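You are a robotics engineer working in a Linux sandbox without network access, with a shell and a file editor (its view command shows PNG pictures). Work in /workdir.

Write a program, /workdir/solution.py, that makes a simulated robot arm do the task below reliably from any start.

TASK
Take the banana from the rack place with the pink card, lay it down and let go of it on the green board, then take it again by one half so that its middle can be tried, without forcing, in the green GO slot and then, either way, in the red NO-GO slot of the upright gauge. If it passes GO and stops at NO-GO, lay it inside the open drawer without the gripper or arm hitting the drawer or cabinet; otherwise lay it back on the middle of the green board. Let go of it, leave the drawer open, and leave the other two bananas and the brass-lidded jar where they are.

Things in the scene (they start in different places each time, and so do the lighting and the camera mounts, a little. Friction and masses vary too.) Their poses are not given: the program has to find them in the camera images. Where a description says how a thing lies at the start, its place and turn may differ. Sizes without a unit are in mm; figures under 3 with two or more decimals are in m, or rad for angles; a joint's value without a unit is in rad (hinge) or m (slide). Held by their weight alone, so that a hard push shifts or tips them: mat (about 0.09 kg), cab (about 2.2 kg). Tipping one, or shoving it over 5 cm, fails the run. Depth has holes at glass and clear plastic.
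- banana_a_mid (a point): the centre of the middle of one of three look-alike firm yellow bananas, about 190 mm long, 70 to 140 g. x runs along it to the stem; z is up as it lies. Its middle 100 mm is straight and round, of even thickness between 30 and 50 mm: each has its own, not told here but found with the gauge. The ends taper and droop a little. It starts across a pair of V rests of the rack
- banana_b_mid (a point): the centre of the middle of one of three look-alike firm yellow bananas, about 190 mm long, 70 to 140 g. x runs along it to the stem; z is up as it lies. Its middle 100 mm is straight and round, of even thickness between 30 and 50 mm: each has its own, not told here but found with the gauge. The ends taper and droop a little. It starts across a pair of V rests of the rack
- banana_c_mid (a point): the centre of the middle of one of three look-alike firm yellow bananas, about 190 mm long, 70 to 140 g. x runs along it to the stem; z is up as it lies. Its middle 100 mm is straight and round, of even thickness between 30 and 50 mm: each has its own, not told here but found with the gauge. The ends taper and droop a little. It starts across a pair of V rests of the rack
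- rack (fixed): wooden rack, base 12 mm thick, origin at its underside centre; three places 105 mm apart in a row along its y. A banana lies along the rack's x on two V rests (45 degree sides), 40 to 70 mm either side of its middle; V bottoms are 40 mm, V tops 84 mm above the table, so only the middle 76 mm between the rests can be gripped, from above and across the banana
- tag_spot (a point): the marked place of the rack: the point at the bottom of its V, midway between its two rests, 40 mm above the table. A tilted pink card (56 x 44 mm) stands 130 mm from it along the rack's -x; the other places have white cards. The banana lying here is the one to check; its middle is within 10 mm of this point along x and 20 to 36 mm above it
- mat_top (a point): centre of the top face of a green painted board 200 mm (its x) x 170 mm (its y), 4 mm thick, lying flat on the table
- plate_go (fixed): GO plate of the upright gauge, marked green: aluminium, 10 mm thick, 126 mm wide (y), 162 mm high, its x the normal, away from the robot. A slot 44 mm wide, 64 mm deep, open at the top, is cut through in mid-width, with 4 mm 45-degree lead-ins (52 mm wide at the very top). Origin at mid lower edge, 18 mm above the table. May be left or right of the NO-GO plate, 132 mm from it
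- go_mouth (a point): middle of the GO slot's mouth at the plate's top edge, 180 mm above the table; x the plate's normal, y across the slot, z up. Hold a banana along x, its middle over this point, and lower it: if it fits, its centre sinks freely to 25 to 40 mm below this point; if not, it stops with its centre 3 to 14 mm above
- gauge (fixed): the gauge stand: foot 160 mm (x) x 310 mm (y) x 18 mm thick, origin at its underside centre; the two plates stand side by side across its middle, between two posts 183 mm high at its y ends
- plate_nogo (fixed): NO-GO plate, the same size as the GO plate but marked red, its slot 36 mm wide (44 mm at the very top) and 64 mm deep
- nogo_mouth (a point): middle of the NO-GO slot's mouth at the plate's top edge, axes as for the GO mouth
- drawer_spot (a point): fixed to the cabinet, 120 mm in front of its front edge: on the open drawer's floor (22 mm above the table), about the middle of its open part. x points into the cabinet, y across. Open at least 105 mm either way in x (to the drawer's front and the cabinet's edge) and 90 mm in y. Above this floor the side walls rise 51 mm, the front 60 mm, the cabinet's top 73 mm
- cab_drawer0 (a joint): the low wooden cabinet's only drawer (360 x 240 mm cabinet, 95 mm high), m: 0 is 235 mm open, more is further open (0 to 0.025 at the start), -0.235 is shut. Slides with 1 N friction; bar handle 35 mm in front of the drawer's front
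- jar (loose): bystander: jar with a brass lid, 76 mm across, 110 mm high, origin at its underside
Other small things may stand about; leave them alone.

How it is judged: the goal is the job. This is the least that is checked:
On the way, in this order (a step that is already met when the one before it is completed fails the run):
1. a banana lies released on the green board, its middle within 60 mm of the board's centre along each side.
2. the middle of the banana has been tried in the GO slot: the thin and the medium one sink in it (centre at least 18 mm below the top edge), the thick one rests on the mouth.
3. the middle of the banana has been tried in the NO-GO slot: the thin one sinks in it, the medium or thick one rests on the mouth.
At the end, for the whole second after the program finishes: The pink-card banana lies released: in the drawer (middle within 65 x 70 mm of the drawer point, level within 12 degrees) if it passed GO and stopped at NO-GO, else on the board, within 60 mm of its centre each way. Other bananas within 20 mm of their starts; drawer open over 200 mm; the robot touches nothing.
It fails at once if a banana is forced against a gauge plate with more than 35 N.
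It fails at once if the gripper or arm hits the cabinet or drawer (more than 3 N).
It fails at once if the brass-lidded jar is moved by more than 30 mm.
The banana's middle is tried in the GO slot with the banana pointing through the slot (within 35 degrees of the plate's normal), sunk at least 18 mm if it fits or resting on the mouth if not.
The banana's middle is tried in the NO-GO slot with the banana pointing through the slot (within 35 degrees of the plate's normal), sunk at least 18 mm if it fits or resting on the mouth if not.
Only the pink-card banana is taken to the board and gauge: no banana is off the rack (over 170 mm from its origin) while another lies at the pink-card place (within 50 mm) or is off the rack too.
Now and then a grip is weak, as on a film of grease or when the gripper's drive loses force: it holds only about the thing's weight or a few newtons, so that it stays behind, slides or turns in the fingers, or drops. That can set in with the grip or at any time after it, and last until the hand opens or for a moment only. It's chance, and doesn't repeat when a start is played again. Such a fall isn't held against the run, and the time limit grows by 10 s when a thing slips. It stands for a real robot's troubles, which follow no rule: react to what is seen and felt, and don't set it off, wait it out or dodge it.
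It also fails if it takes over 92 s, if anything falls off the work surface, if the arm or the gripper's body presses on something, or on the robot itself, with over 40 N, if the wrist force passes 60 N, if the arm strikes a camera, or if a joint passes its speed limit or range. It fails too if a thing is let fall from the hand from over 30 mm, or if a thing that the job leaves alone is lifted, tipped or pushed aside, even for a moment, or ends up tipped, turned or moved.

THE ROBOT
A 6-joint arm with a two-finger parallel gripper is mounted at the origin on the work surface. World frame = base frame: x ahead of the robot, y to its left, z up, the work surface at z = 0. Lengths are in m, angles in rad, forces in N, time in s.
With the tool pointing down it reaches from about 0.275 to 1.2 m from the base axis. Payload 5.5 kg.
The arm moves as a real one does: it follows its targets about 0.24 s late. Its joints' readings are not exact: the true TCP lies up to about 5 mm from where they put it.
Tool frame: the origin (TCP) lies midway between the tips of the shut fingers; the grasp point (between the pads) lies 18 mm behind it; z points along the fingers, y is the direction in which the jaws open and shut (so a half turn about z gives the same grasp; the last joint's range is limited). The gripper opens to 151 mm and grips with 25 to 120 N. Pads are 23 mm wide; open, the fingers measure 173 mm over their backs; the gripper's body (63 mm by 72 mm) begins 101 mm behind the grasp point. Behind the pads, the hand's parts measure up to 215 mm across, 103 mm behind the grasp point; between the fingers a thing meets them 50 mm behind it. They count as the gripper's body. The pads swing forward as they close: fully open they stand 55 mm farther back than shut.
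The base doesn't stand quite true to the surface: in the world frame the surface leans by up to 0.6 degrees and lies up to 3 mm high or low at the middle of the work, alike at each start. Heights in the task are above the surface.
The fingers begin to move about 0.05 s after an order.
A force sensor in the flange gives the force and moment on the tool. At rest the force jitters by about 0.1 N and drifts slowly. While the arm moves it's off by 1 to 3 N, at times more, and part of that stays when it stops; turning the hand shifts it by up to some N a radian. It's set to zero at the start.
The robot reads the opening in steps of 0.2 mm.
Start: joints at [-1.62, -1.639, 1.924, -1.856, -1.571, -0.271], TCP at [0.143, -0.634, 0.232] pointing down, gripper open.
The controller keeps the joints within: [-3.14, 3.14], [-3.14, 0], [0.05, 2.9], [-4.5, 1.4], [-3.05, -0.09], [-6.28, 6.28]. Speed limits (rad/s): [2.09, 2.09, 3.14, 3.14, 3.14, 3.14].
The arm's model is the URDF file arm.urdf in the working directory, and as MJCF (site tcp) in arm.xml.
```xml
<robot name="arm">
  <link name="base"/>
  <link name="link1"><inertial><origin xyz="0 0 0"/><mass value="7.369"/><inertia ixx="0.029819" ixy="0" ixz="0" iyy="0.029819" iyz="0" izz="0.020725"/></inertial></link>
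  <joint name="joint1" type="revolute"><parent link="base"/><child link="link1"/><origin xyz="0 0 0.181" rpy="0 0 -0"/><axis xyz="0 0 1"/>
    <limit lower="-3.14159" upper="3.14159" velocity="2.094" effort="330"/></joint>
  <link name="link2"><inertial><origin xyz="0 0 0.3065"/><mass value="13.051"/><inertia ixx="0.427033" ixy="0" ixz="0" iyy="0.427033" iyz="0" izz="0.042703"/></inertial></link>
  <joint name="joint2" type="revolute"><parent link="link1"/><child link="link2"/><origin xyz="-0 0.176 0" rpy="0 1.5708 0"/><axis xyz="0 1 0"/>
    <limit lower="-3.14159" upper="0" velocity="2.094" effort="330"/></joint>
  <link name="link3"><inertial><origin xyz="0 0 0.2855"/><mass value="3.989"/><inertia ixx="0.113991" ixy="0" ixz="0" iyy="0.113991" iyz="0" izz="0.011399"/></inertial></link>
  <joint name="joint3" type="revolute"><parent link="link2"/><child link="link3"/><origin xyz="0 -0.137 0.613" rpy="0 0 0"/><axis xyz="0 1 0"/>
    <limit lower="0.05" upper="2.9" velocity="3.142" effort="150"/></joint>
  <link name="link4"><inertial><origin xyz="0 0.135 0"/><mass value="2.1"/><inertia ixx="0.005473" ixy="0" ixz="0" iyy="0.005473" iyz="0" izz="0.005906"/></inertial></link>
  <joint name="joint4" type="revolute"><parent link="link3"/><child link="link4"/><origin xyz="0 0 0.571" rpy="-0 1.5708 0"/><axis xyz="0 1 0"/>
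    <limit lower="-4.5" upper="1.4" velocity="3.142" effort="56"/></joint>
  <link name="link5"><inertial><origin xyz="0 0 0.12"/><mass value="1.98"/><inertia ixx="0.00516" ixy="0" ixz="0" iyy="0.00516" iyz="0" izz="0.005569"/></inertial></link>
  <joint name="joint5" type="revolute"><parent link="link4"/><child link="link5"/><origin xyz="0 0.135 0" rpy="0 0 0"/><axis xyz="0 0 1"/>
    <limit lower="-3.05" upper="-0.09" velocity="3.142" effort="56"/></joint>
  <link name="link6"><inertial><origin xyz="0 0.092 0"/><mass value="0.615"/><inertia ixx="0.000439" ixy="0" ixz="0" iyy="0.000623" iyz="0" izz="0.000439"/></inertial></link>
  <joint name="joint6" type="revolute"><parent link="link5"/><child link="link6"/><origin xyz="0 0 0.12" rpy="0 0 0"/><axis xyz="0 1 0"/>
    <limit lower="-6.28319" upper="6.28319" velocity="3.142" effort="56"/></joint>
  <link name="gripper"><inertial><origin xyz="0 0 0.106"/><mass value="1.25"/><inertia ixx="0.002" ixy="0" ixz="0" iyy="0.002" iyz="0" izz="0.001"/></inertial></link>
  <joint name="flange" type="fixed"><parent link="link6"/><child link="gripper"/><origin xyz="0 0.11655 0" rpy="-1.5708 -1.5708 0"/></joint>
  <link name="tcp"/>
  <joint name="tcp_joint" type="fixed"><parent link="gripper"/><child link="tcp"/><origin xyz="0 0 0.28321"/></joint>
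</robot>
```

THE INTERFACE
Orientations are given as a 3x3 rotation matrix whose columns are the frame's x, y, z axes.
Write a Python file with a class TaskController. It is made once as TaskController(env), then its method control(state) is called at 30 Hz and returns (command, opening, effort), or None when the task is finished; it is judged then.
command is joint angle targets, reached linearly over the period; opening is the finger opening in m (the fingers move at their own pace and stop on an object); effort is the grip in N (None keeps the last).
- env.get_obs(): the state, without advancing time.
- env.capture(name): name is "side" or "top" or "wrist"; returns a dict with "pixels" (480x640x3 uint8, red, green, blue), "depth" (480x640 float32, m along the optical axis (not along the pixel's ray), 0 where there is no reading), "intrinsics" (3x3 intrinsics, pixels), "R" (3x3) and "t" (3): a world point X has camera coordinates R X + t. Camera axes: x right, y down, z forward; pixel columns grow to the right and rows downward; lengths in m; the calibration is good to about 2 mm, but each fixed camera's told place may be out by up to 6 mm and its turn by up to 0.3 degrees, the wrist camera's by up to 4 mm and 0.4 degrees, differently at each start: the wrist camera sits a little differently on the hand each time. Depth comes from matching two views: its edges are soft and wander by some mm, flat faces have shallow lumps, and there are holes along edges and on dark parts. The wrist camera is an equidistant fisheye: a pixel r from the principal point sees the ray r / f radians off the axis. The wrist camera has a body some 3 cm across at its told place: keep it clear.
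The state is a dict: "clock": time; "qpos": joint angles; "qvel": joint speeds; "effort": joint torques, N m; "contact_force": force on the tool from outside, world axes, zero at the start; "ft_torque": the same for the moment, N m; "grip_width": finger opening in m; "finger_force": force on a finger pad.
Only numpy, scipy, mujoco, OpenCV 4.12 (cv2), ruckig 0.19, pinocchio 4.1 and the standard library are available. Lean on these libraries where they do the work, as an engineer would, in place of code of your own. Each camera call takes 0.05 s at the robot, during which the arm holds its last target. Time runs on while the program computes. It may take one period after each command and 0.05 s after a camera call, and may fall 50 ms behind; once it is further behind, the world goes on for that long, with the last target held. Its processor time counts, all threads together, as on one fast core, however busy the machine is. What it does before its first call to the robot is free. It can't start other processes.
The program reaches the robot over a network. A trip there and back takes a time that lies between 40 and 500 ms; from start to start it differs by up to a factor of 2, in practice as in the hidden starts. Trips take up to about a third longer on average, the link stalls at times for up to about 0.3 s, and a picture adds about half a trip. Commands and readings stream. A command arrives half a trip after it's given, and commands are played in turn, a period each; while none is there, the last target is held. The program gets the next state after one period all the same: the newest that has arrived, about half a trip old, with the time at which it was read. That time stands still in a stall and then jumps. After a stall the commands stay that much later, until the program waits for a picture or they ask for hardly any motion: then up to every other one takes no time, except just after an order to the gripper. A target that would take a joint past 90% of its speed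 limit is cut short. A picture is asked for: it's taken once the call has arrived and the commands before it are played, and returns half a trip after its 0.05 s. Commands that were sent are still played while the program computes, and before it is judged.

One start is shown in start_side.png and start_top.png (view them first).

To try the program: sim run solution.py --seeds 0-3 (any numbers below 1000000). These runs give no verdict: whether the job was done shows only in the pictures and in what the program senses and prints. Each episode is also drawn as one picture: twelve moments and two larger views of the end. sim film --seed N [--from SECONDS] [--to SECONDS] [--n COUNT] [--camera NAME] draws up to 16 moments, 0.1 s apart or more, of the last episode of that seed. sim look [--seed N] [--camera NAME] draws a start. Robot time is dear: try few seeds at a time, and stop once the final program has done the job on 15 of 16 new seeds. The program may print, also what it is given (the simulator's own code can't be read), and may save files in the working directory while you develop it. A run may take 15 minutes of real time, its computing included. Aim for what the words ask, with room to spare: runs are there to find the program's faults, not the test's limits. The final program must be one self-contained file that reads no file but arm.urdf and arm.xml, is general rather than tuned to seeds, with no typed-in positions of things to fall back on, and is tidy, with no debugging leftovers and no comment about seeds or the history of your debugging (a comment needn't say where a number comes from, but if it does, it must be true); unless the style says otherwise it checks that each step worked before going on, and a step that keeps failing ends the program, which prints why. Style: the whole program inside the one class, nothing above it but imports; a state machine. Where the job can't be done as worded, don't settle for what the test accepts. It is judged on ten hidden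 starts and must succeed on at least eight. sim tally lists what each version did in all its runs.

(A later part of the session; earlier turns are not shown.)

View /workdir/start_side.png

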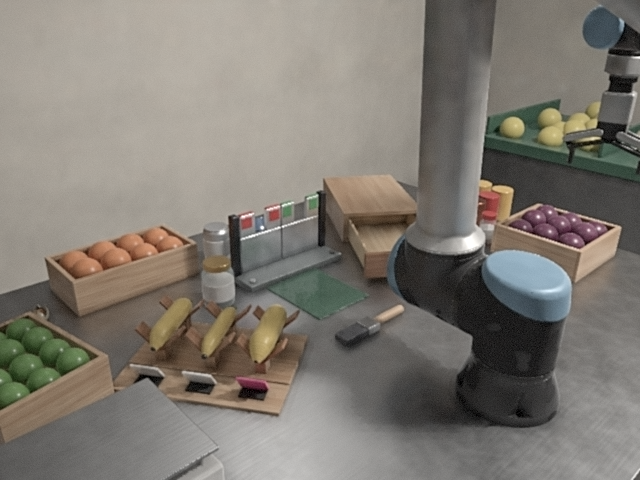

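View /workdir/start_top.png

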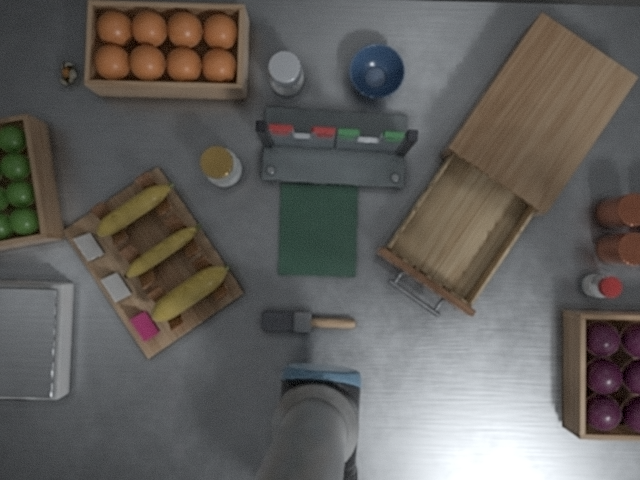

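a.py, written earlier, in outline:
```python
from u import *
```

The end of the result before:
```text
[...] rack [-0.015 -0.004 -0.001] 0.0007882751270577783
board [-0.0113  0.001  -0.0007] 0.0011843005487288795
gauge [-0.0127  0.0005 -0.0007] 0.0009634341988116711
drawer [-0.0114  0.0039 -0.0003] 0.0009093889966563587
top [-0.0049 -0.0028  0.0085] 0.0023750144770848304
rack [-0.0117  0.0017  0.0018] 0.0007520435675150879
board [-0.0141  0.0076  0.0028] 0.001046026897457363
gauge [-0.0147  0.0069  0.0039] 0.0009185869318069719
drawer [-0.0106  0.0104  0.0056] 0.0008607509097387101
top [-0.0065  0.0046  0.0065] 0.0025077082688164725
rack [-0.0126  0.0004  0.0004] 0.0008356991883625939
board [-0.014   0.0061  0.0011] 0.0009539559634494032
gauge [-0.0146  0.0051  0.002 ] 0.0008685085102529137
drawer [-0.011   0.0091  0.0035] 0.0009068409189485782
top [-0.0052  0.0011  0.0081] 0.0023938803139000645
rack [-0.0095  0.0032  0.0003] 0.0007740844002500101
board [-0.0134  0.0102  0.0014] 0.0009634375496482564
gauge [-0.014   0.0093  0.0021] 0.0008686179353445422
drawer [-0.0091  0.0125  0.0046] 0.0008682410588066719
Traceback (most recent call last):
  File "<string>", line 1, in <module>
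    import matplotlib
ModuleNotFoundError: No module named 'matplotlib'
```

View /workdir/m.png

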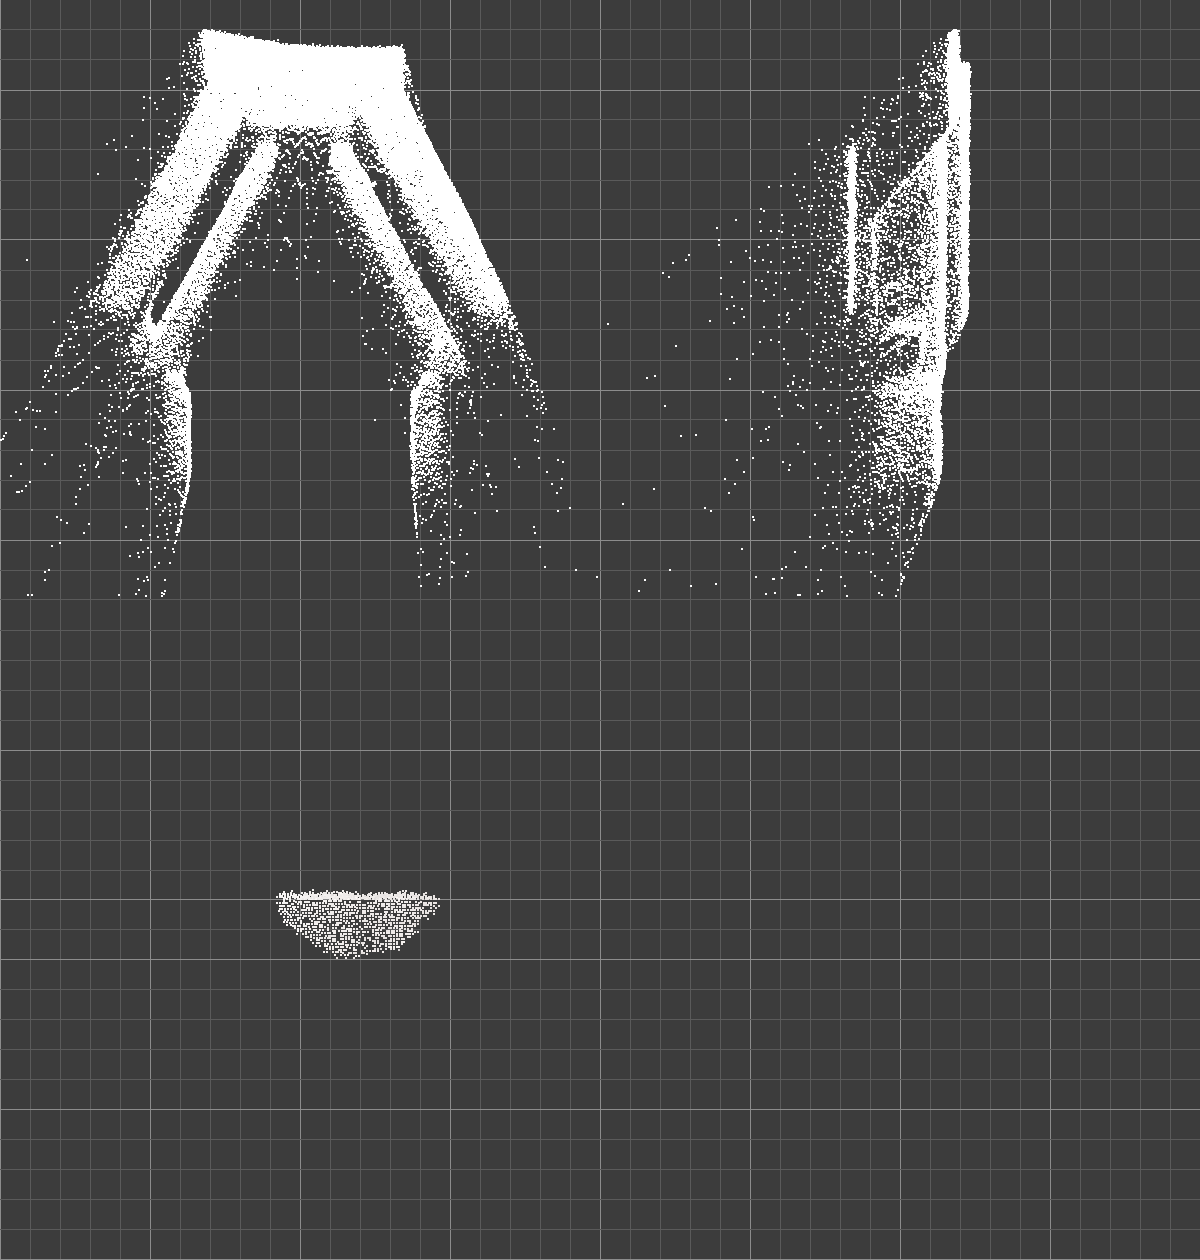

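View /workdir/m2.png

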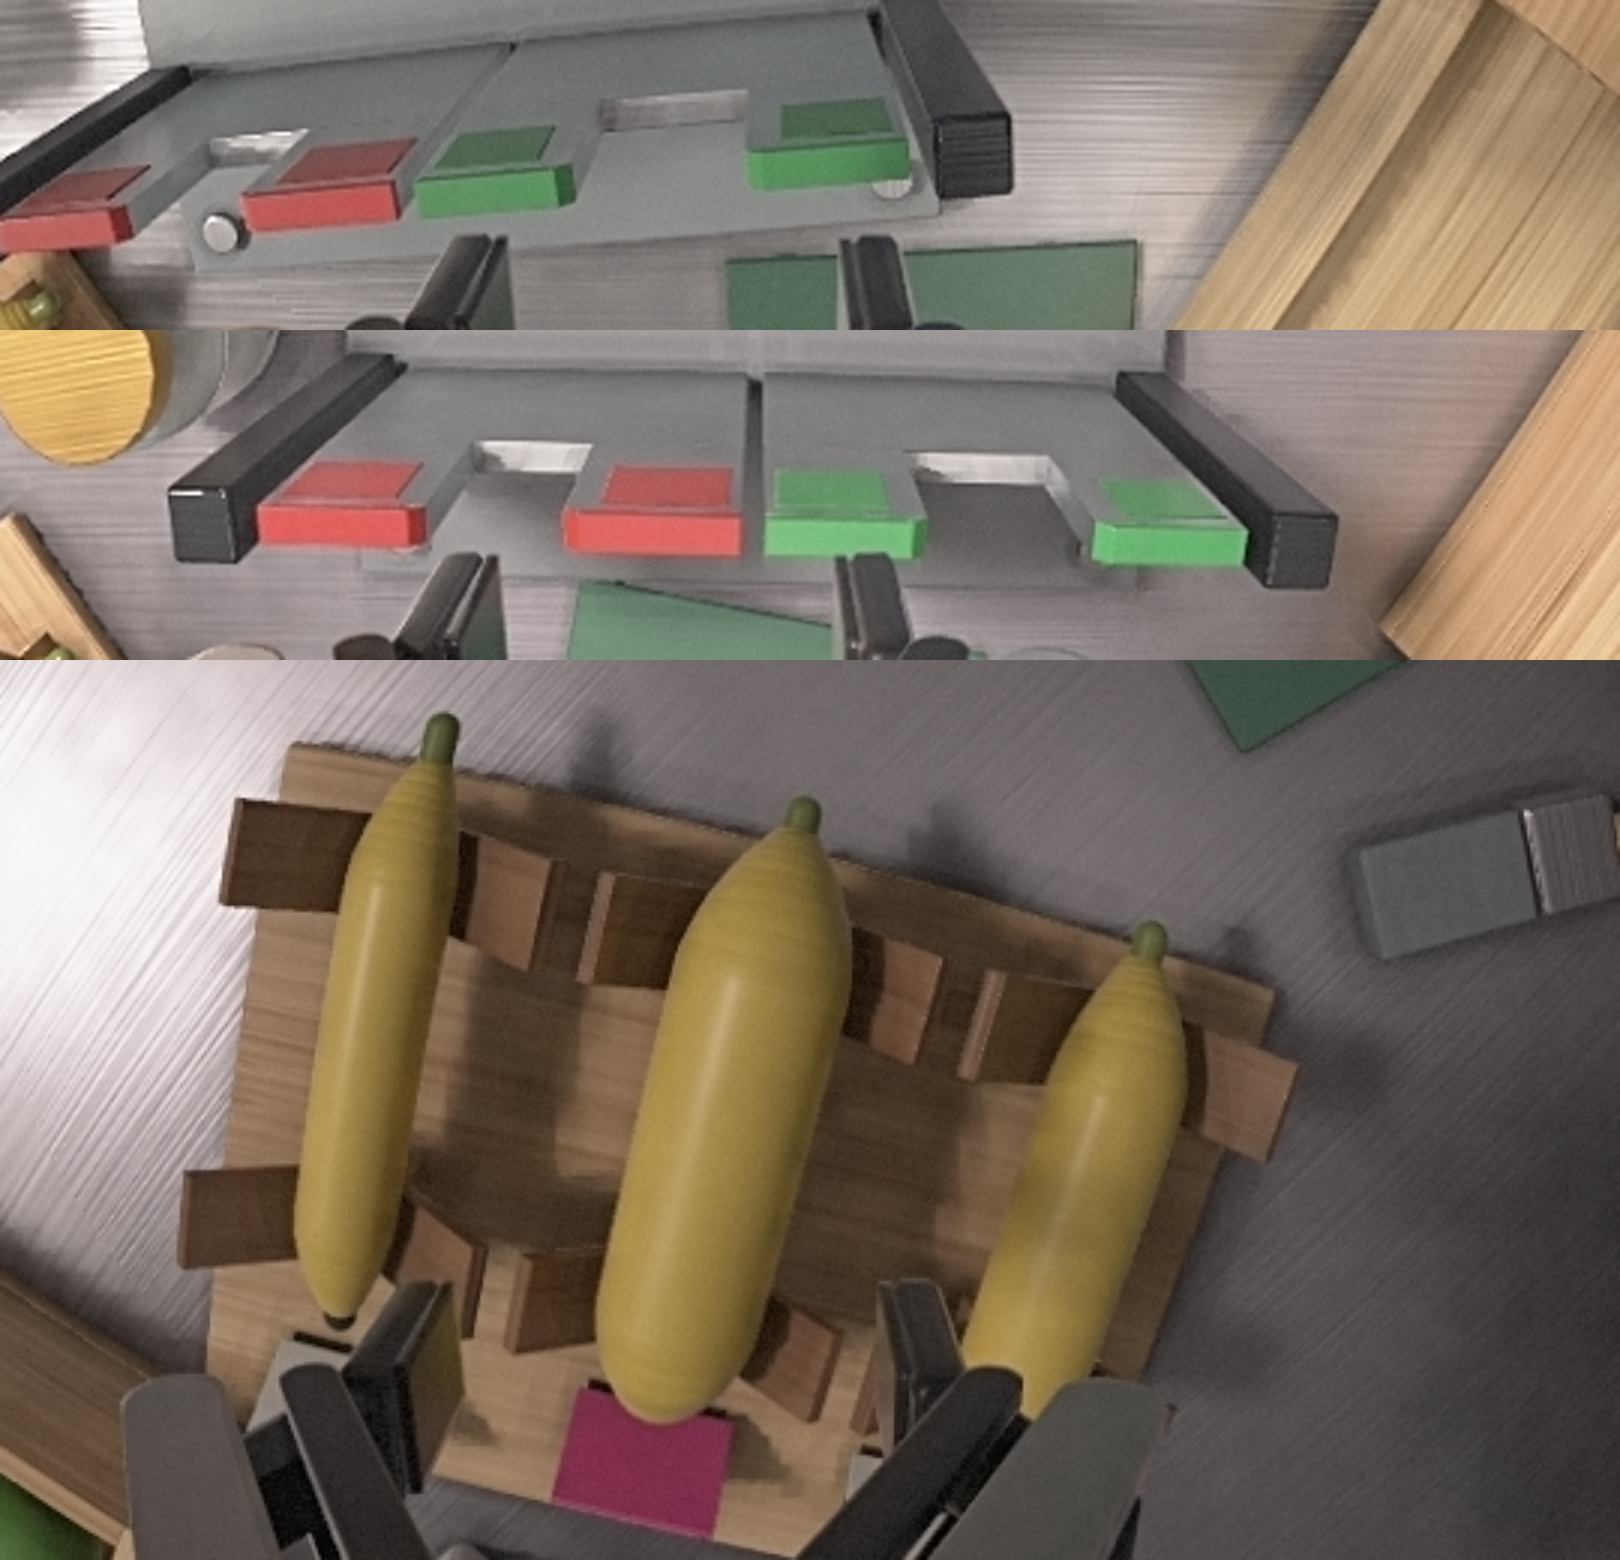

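```bash
cd /workdir; cat > b.py <<'E'
from a import *
ims=[]
for o in O:
    for n in ('drawer','gauge','board','rack'):
        c=o[n];P=cloud(c);p,R=fk(c['q']);T=(P-p)@R;k=(c['depth']>0)&(T[...,2]<.02);T=T[k]
        pad=T[(T[:,2]<-.022)&(T[:,2]>-.042)&(abs(T[:,0])<.008)]
        L=np.median(pad[pad[:,1]<0,1]);Rr=np.median(pad[pad[:,1]>0,1])
        lk=T[(T[:,2]<-.09)&(T[:,2]>-.13)&(T[:,0]>.017)]
        e=T[(T[:,0]>.007)&(abs(T[:,1])<.05)]
        print(n,L,Rr,(L+Rr)/2,Rr-L,np.median(lk[:,0]),np.percentile(e[:,2],[99.9,99.99]))
def hs(c):
    h=cv2.cvtColor(c['pixels'],cv2.COLOR_RGB2HSV)
    H=cv2.applyColorMap(np.clip(h[...,0].astype(int)*6,0,255).astype('uint8'),cv2.COLORMAP_TURBO)
    S=cv2.applyColorMap(h[...,1],cv2.COLORMAP_TURBO);return np.vstack([H,S])
cv2.imwrite('m.png',np.hstack([hs(O[3]['top']),hs(O[1]['rack']),hs(O[2]['rack'])]))
for o in O:
  for n in ('top','rack'):
    c=o[n];h=cv2.cvtColor(c['pixels'],cv2.COLOR_RGB2HSV);k=(h[...,1]>70)&(h[...,0]<45)
    print(n,np.bincount(h[...,0][k],minlength=40)[8:36])
E
python b.py
```

View /workdir/m.png

```text
drawer -0.03668839483216729 0.04210976174780662 0.0027106834578196626 0.07879815657997391 0.017332688432382316 [-0.0178 -0.015 ]
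gauge -0.027927632693613168 0.03694408703232382 0.004508227169355325 0.06487171972593699 0.01717701175548812 [-0.0144 -0.0113]
board -0.036911926656281575 0.03964753174677761 0.0013678025452480182 0.0765594584030592 0.01798597628469534 [-0.017  -0.0128]
rack -0.036503989131710886 0.039624426620506796 0.001560218744397955 0.07612841575221768 0.017694355939152927 [-0.017  -0.0127]
drawer -0.03662881667532701 0.03807742313289737 0.0007243032287851808 0.07470623980822438 0.020767787468255524 [-0.0161 -0.0096]
gauge -0.02892326770376861 0.03123022787354549 0.0011534800848884402 0.0601534955773141 0.02062636834930575 [-0.0139 -0.0075]
board -0.03720485142611138 0.03742450851898097 0.00010982854643479603 0.07462935994509234 0.02153562044632297 [-0.0154 -0.0078]
rack -0.036769474180308966 0.03792273338302067 0.0005766296013558526 0.07469220756332964 0.021472921530780426 [-0.015  -0.0059]
drawer -0.03918191386938737 0.035605559831951475 -0.0017881770187179492 0.07478747370133884 0.018695970247867618 [-0.018 -0.012]
gauge -0.031687929062578134 0.028916980284957636 -0.001385474388810249 0.06060490934753577 0.0185583815992514 [-0.0136 -0.0088]
board -0.03985919788677663 0.03540928184175126 -0.0022249580225126853 0.07526847972852789 0.019482567193116404 [-0.0169 -0.0104]
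rack -0.03967615146665793 0.035709467678213494 -0.0019833418942222167 0.07538561914487142 0.019308932482007574 [-0.0161 -0.0098]
drawer -0.03556445029848422 0.040577462161626096 0.0025065059315709376 0.07614191246011032 0.01802575743518447 [-0.0185 -0.0133]
gauge -0.027902351137696863 0.032535365398733376 0.0023165071305182566 0.060437716536430236 0.01797835957095993 [-0.0155 -0.01  ]
board -0.035811940296646305 0.03967043400929013 0.0019292468563219117 0.07548237430593643 0.01894708783957163 [-0.0172 -0.0115]
rack -0.03589197673733307 0.03990449468924971 0.0020062589759583214 0.07579647142658277 0.018708433413953 [-0.0169 -0.01  ]
top [ 1154  1113   288  1595  6290  2920  2255  2245  7816 21649  2915  3938  2151   468   637  1554  2196    51    55    30    38    45    53    36    28    34
    39    43]
rack [   85   124   280   586  5436  6638 15346 21079  3864  2489  2341  2068  2791  8027  3906  3844  3786   337   126   108   100   128   141   240   102    82
   126   123]
top [  644   228   216  1196  5229  3710  1843  2949  4582 14396 13072  3596  1657   491   596  1059  2792    87    67    55    40    62    54    55    30    55
    53    45]
rack [  153   306   486   868  5235  7969 22474 13482  1636  1324  1354  1689  5301 15173   163   149   110   107    84   115    76   148   160   170    48    92
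    98    93]
top [  318  1132   918   278  3667  6247  1800  1216  1588  5538 22388  4515   747  2114  3141  2296  3096    75    68    50    48    45    47    40    43    49
    41    49]
rack [  143   440  1069  3586  6070  5087 14414 23950  6214  1856  1730  2047  5395 16181  1364   269   107    94    88    96   105   156   138    66    70    66
    70    95]
top [  948   991   324  1871  7634  3834  8684 27547  2269   663  1420  2446  1639   656   577  1986  1721    38    43    40    25    28    43     9    27    46
    32    31]
rack [  133   234   516  5353 14860 34285  2218  1475  1256  1394  2229  1491  2413  9743  8656  2399   485   111    97    89    81   110   121   233    88    70
    66    96]
```

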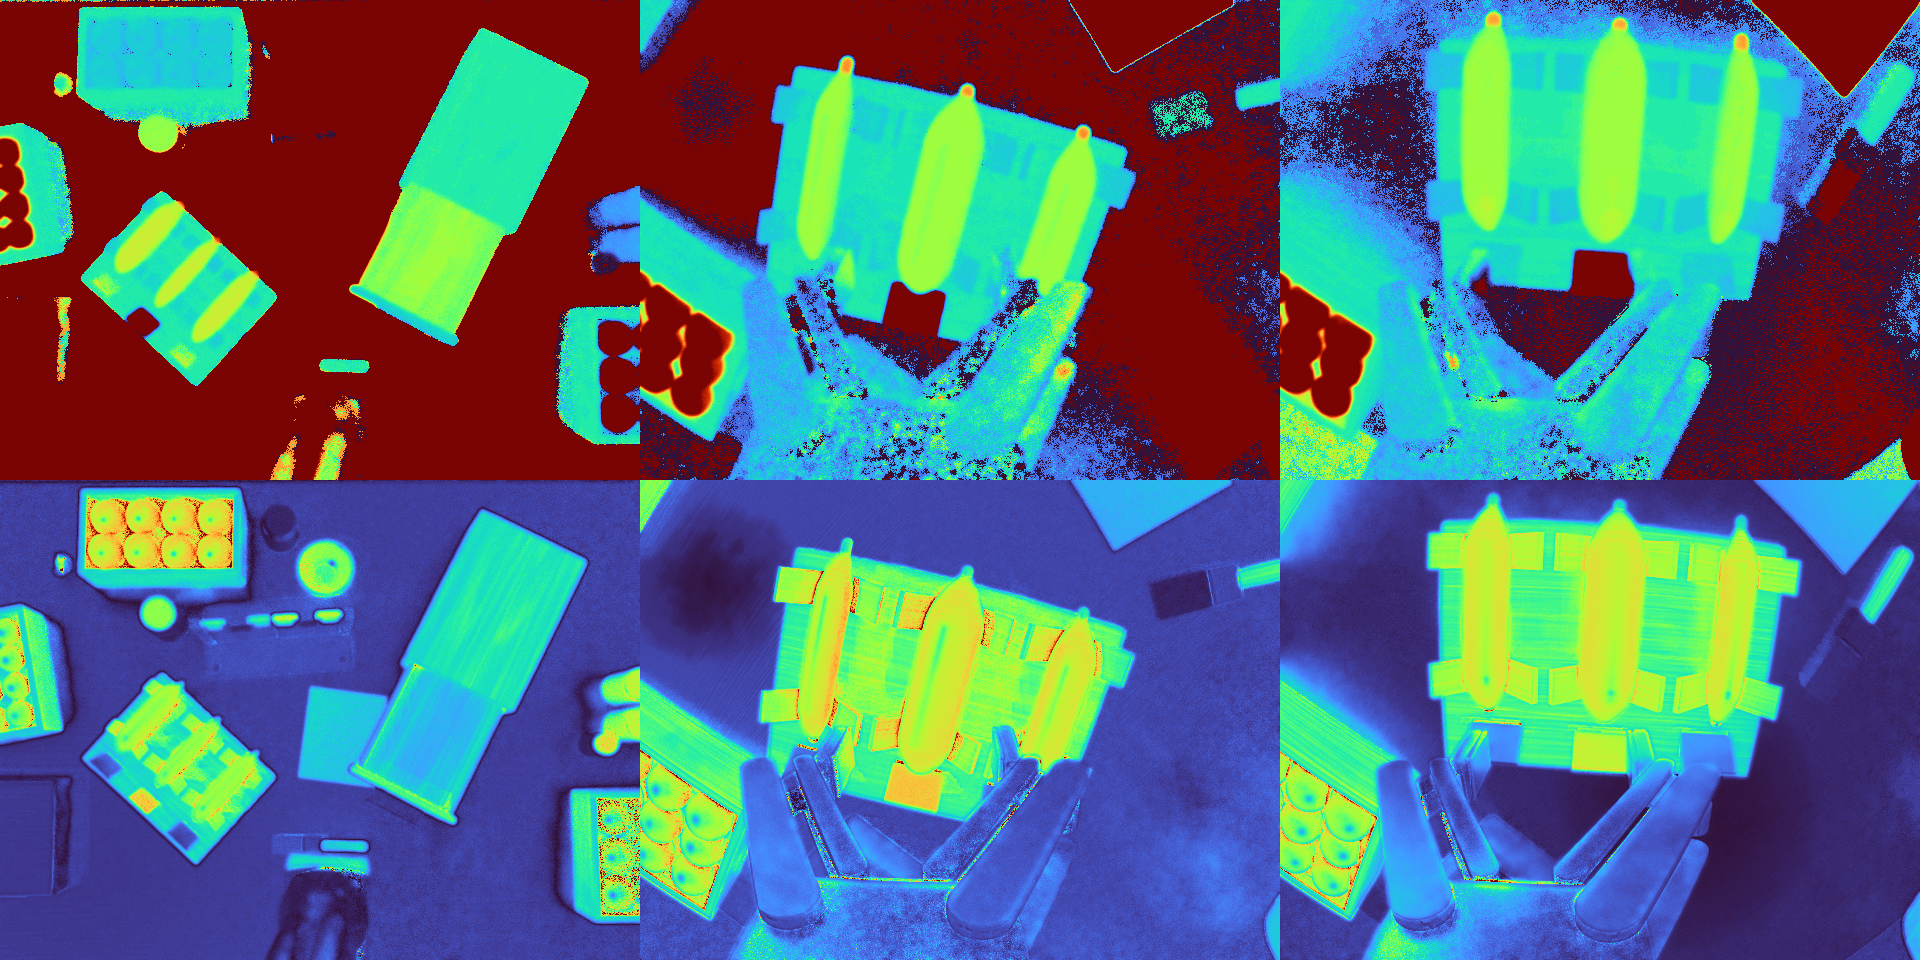

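```bash
cd /workdir; cat > c.py <<'E'
from a import *
def Y(c):
    p=c['pixels'].astype('float32');y=(p[...,1]-p[...,2])/(p.max(2)+1)
    return cv2.applyColorMap(np.clip(y*400,0,255).astype('uint8'),cv2.COLORMAP_TURBO),y
rows=[]
for o in O:
    r=[]
    for n in('top','rack','drawer'):
        im,y=Y(o[n]);im[(y>.36)&(y<.37)]=255;r.append(im)
    rows.append(np.hstack(r))
cv2.imwrite('m.png',np.vstack(rows))
E
python c.py
```

View /workdir/m.png

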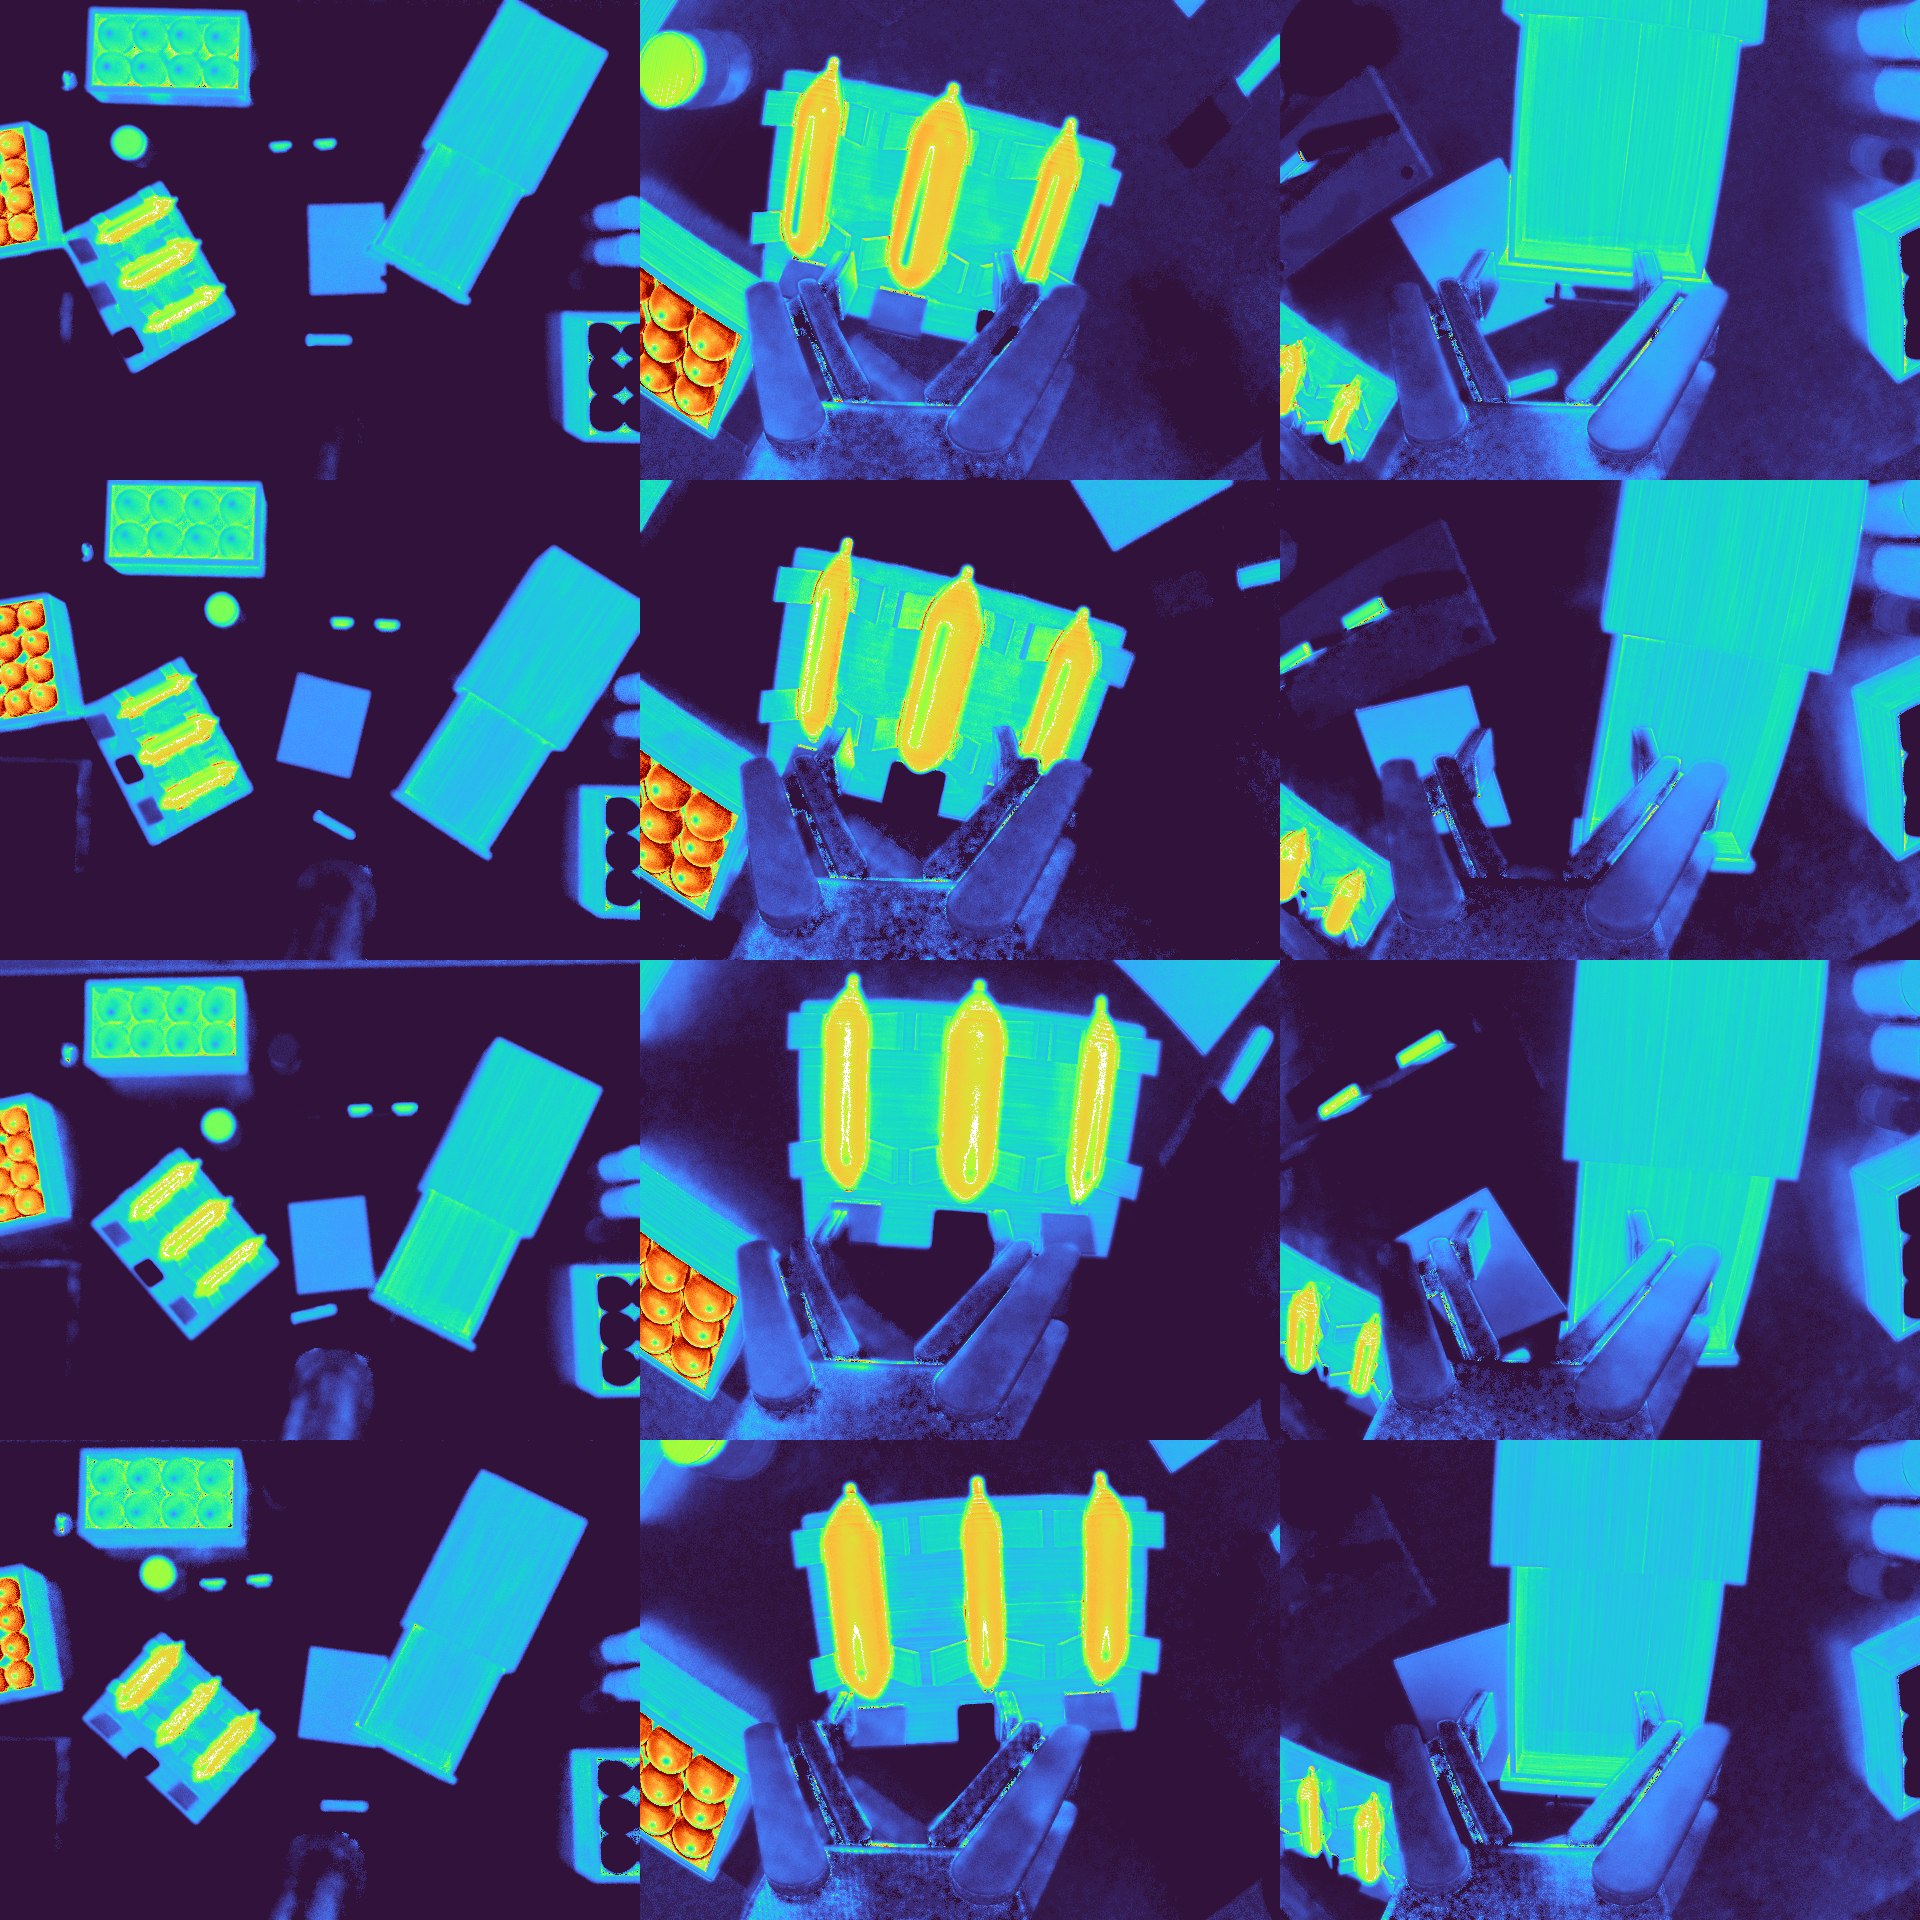

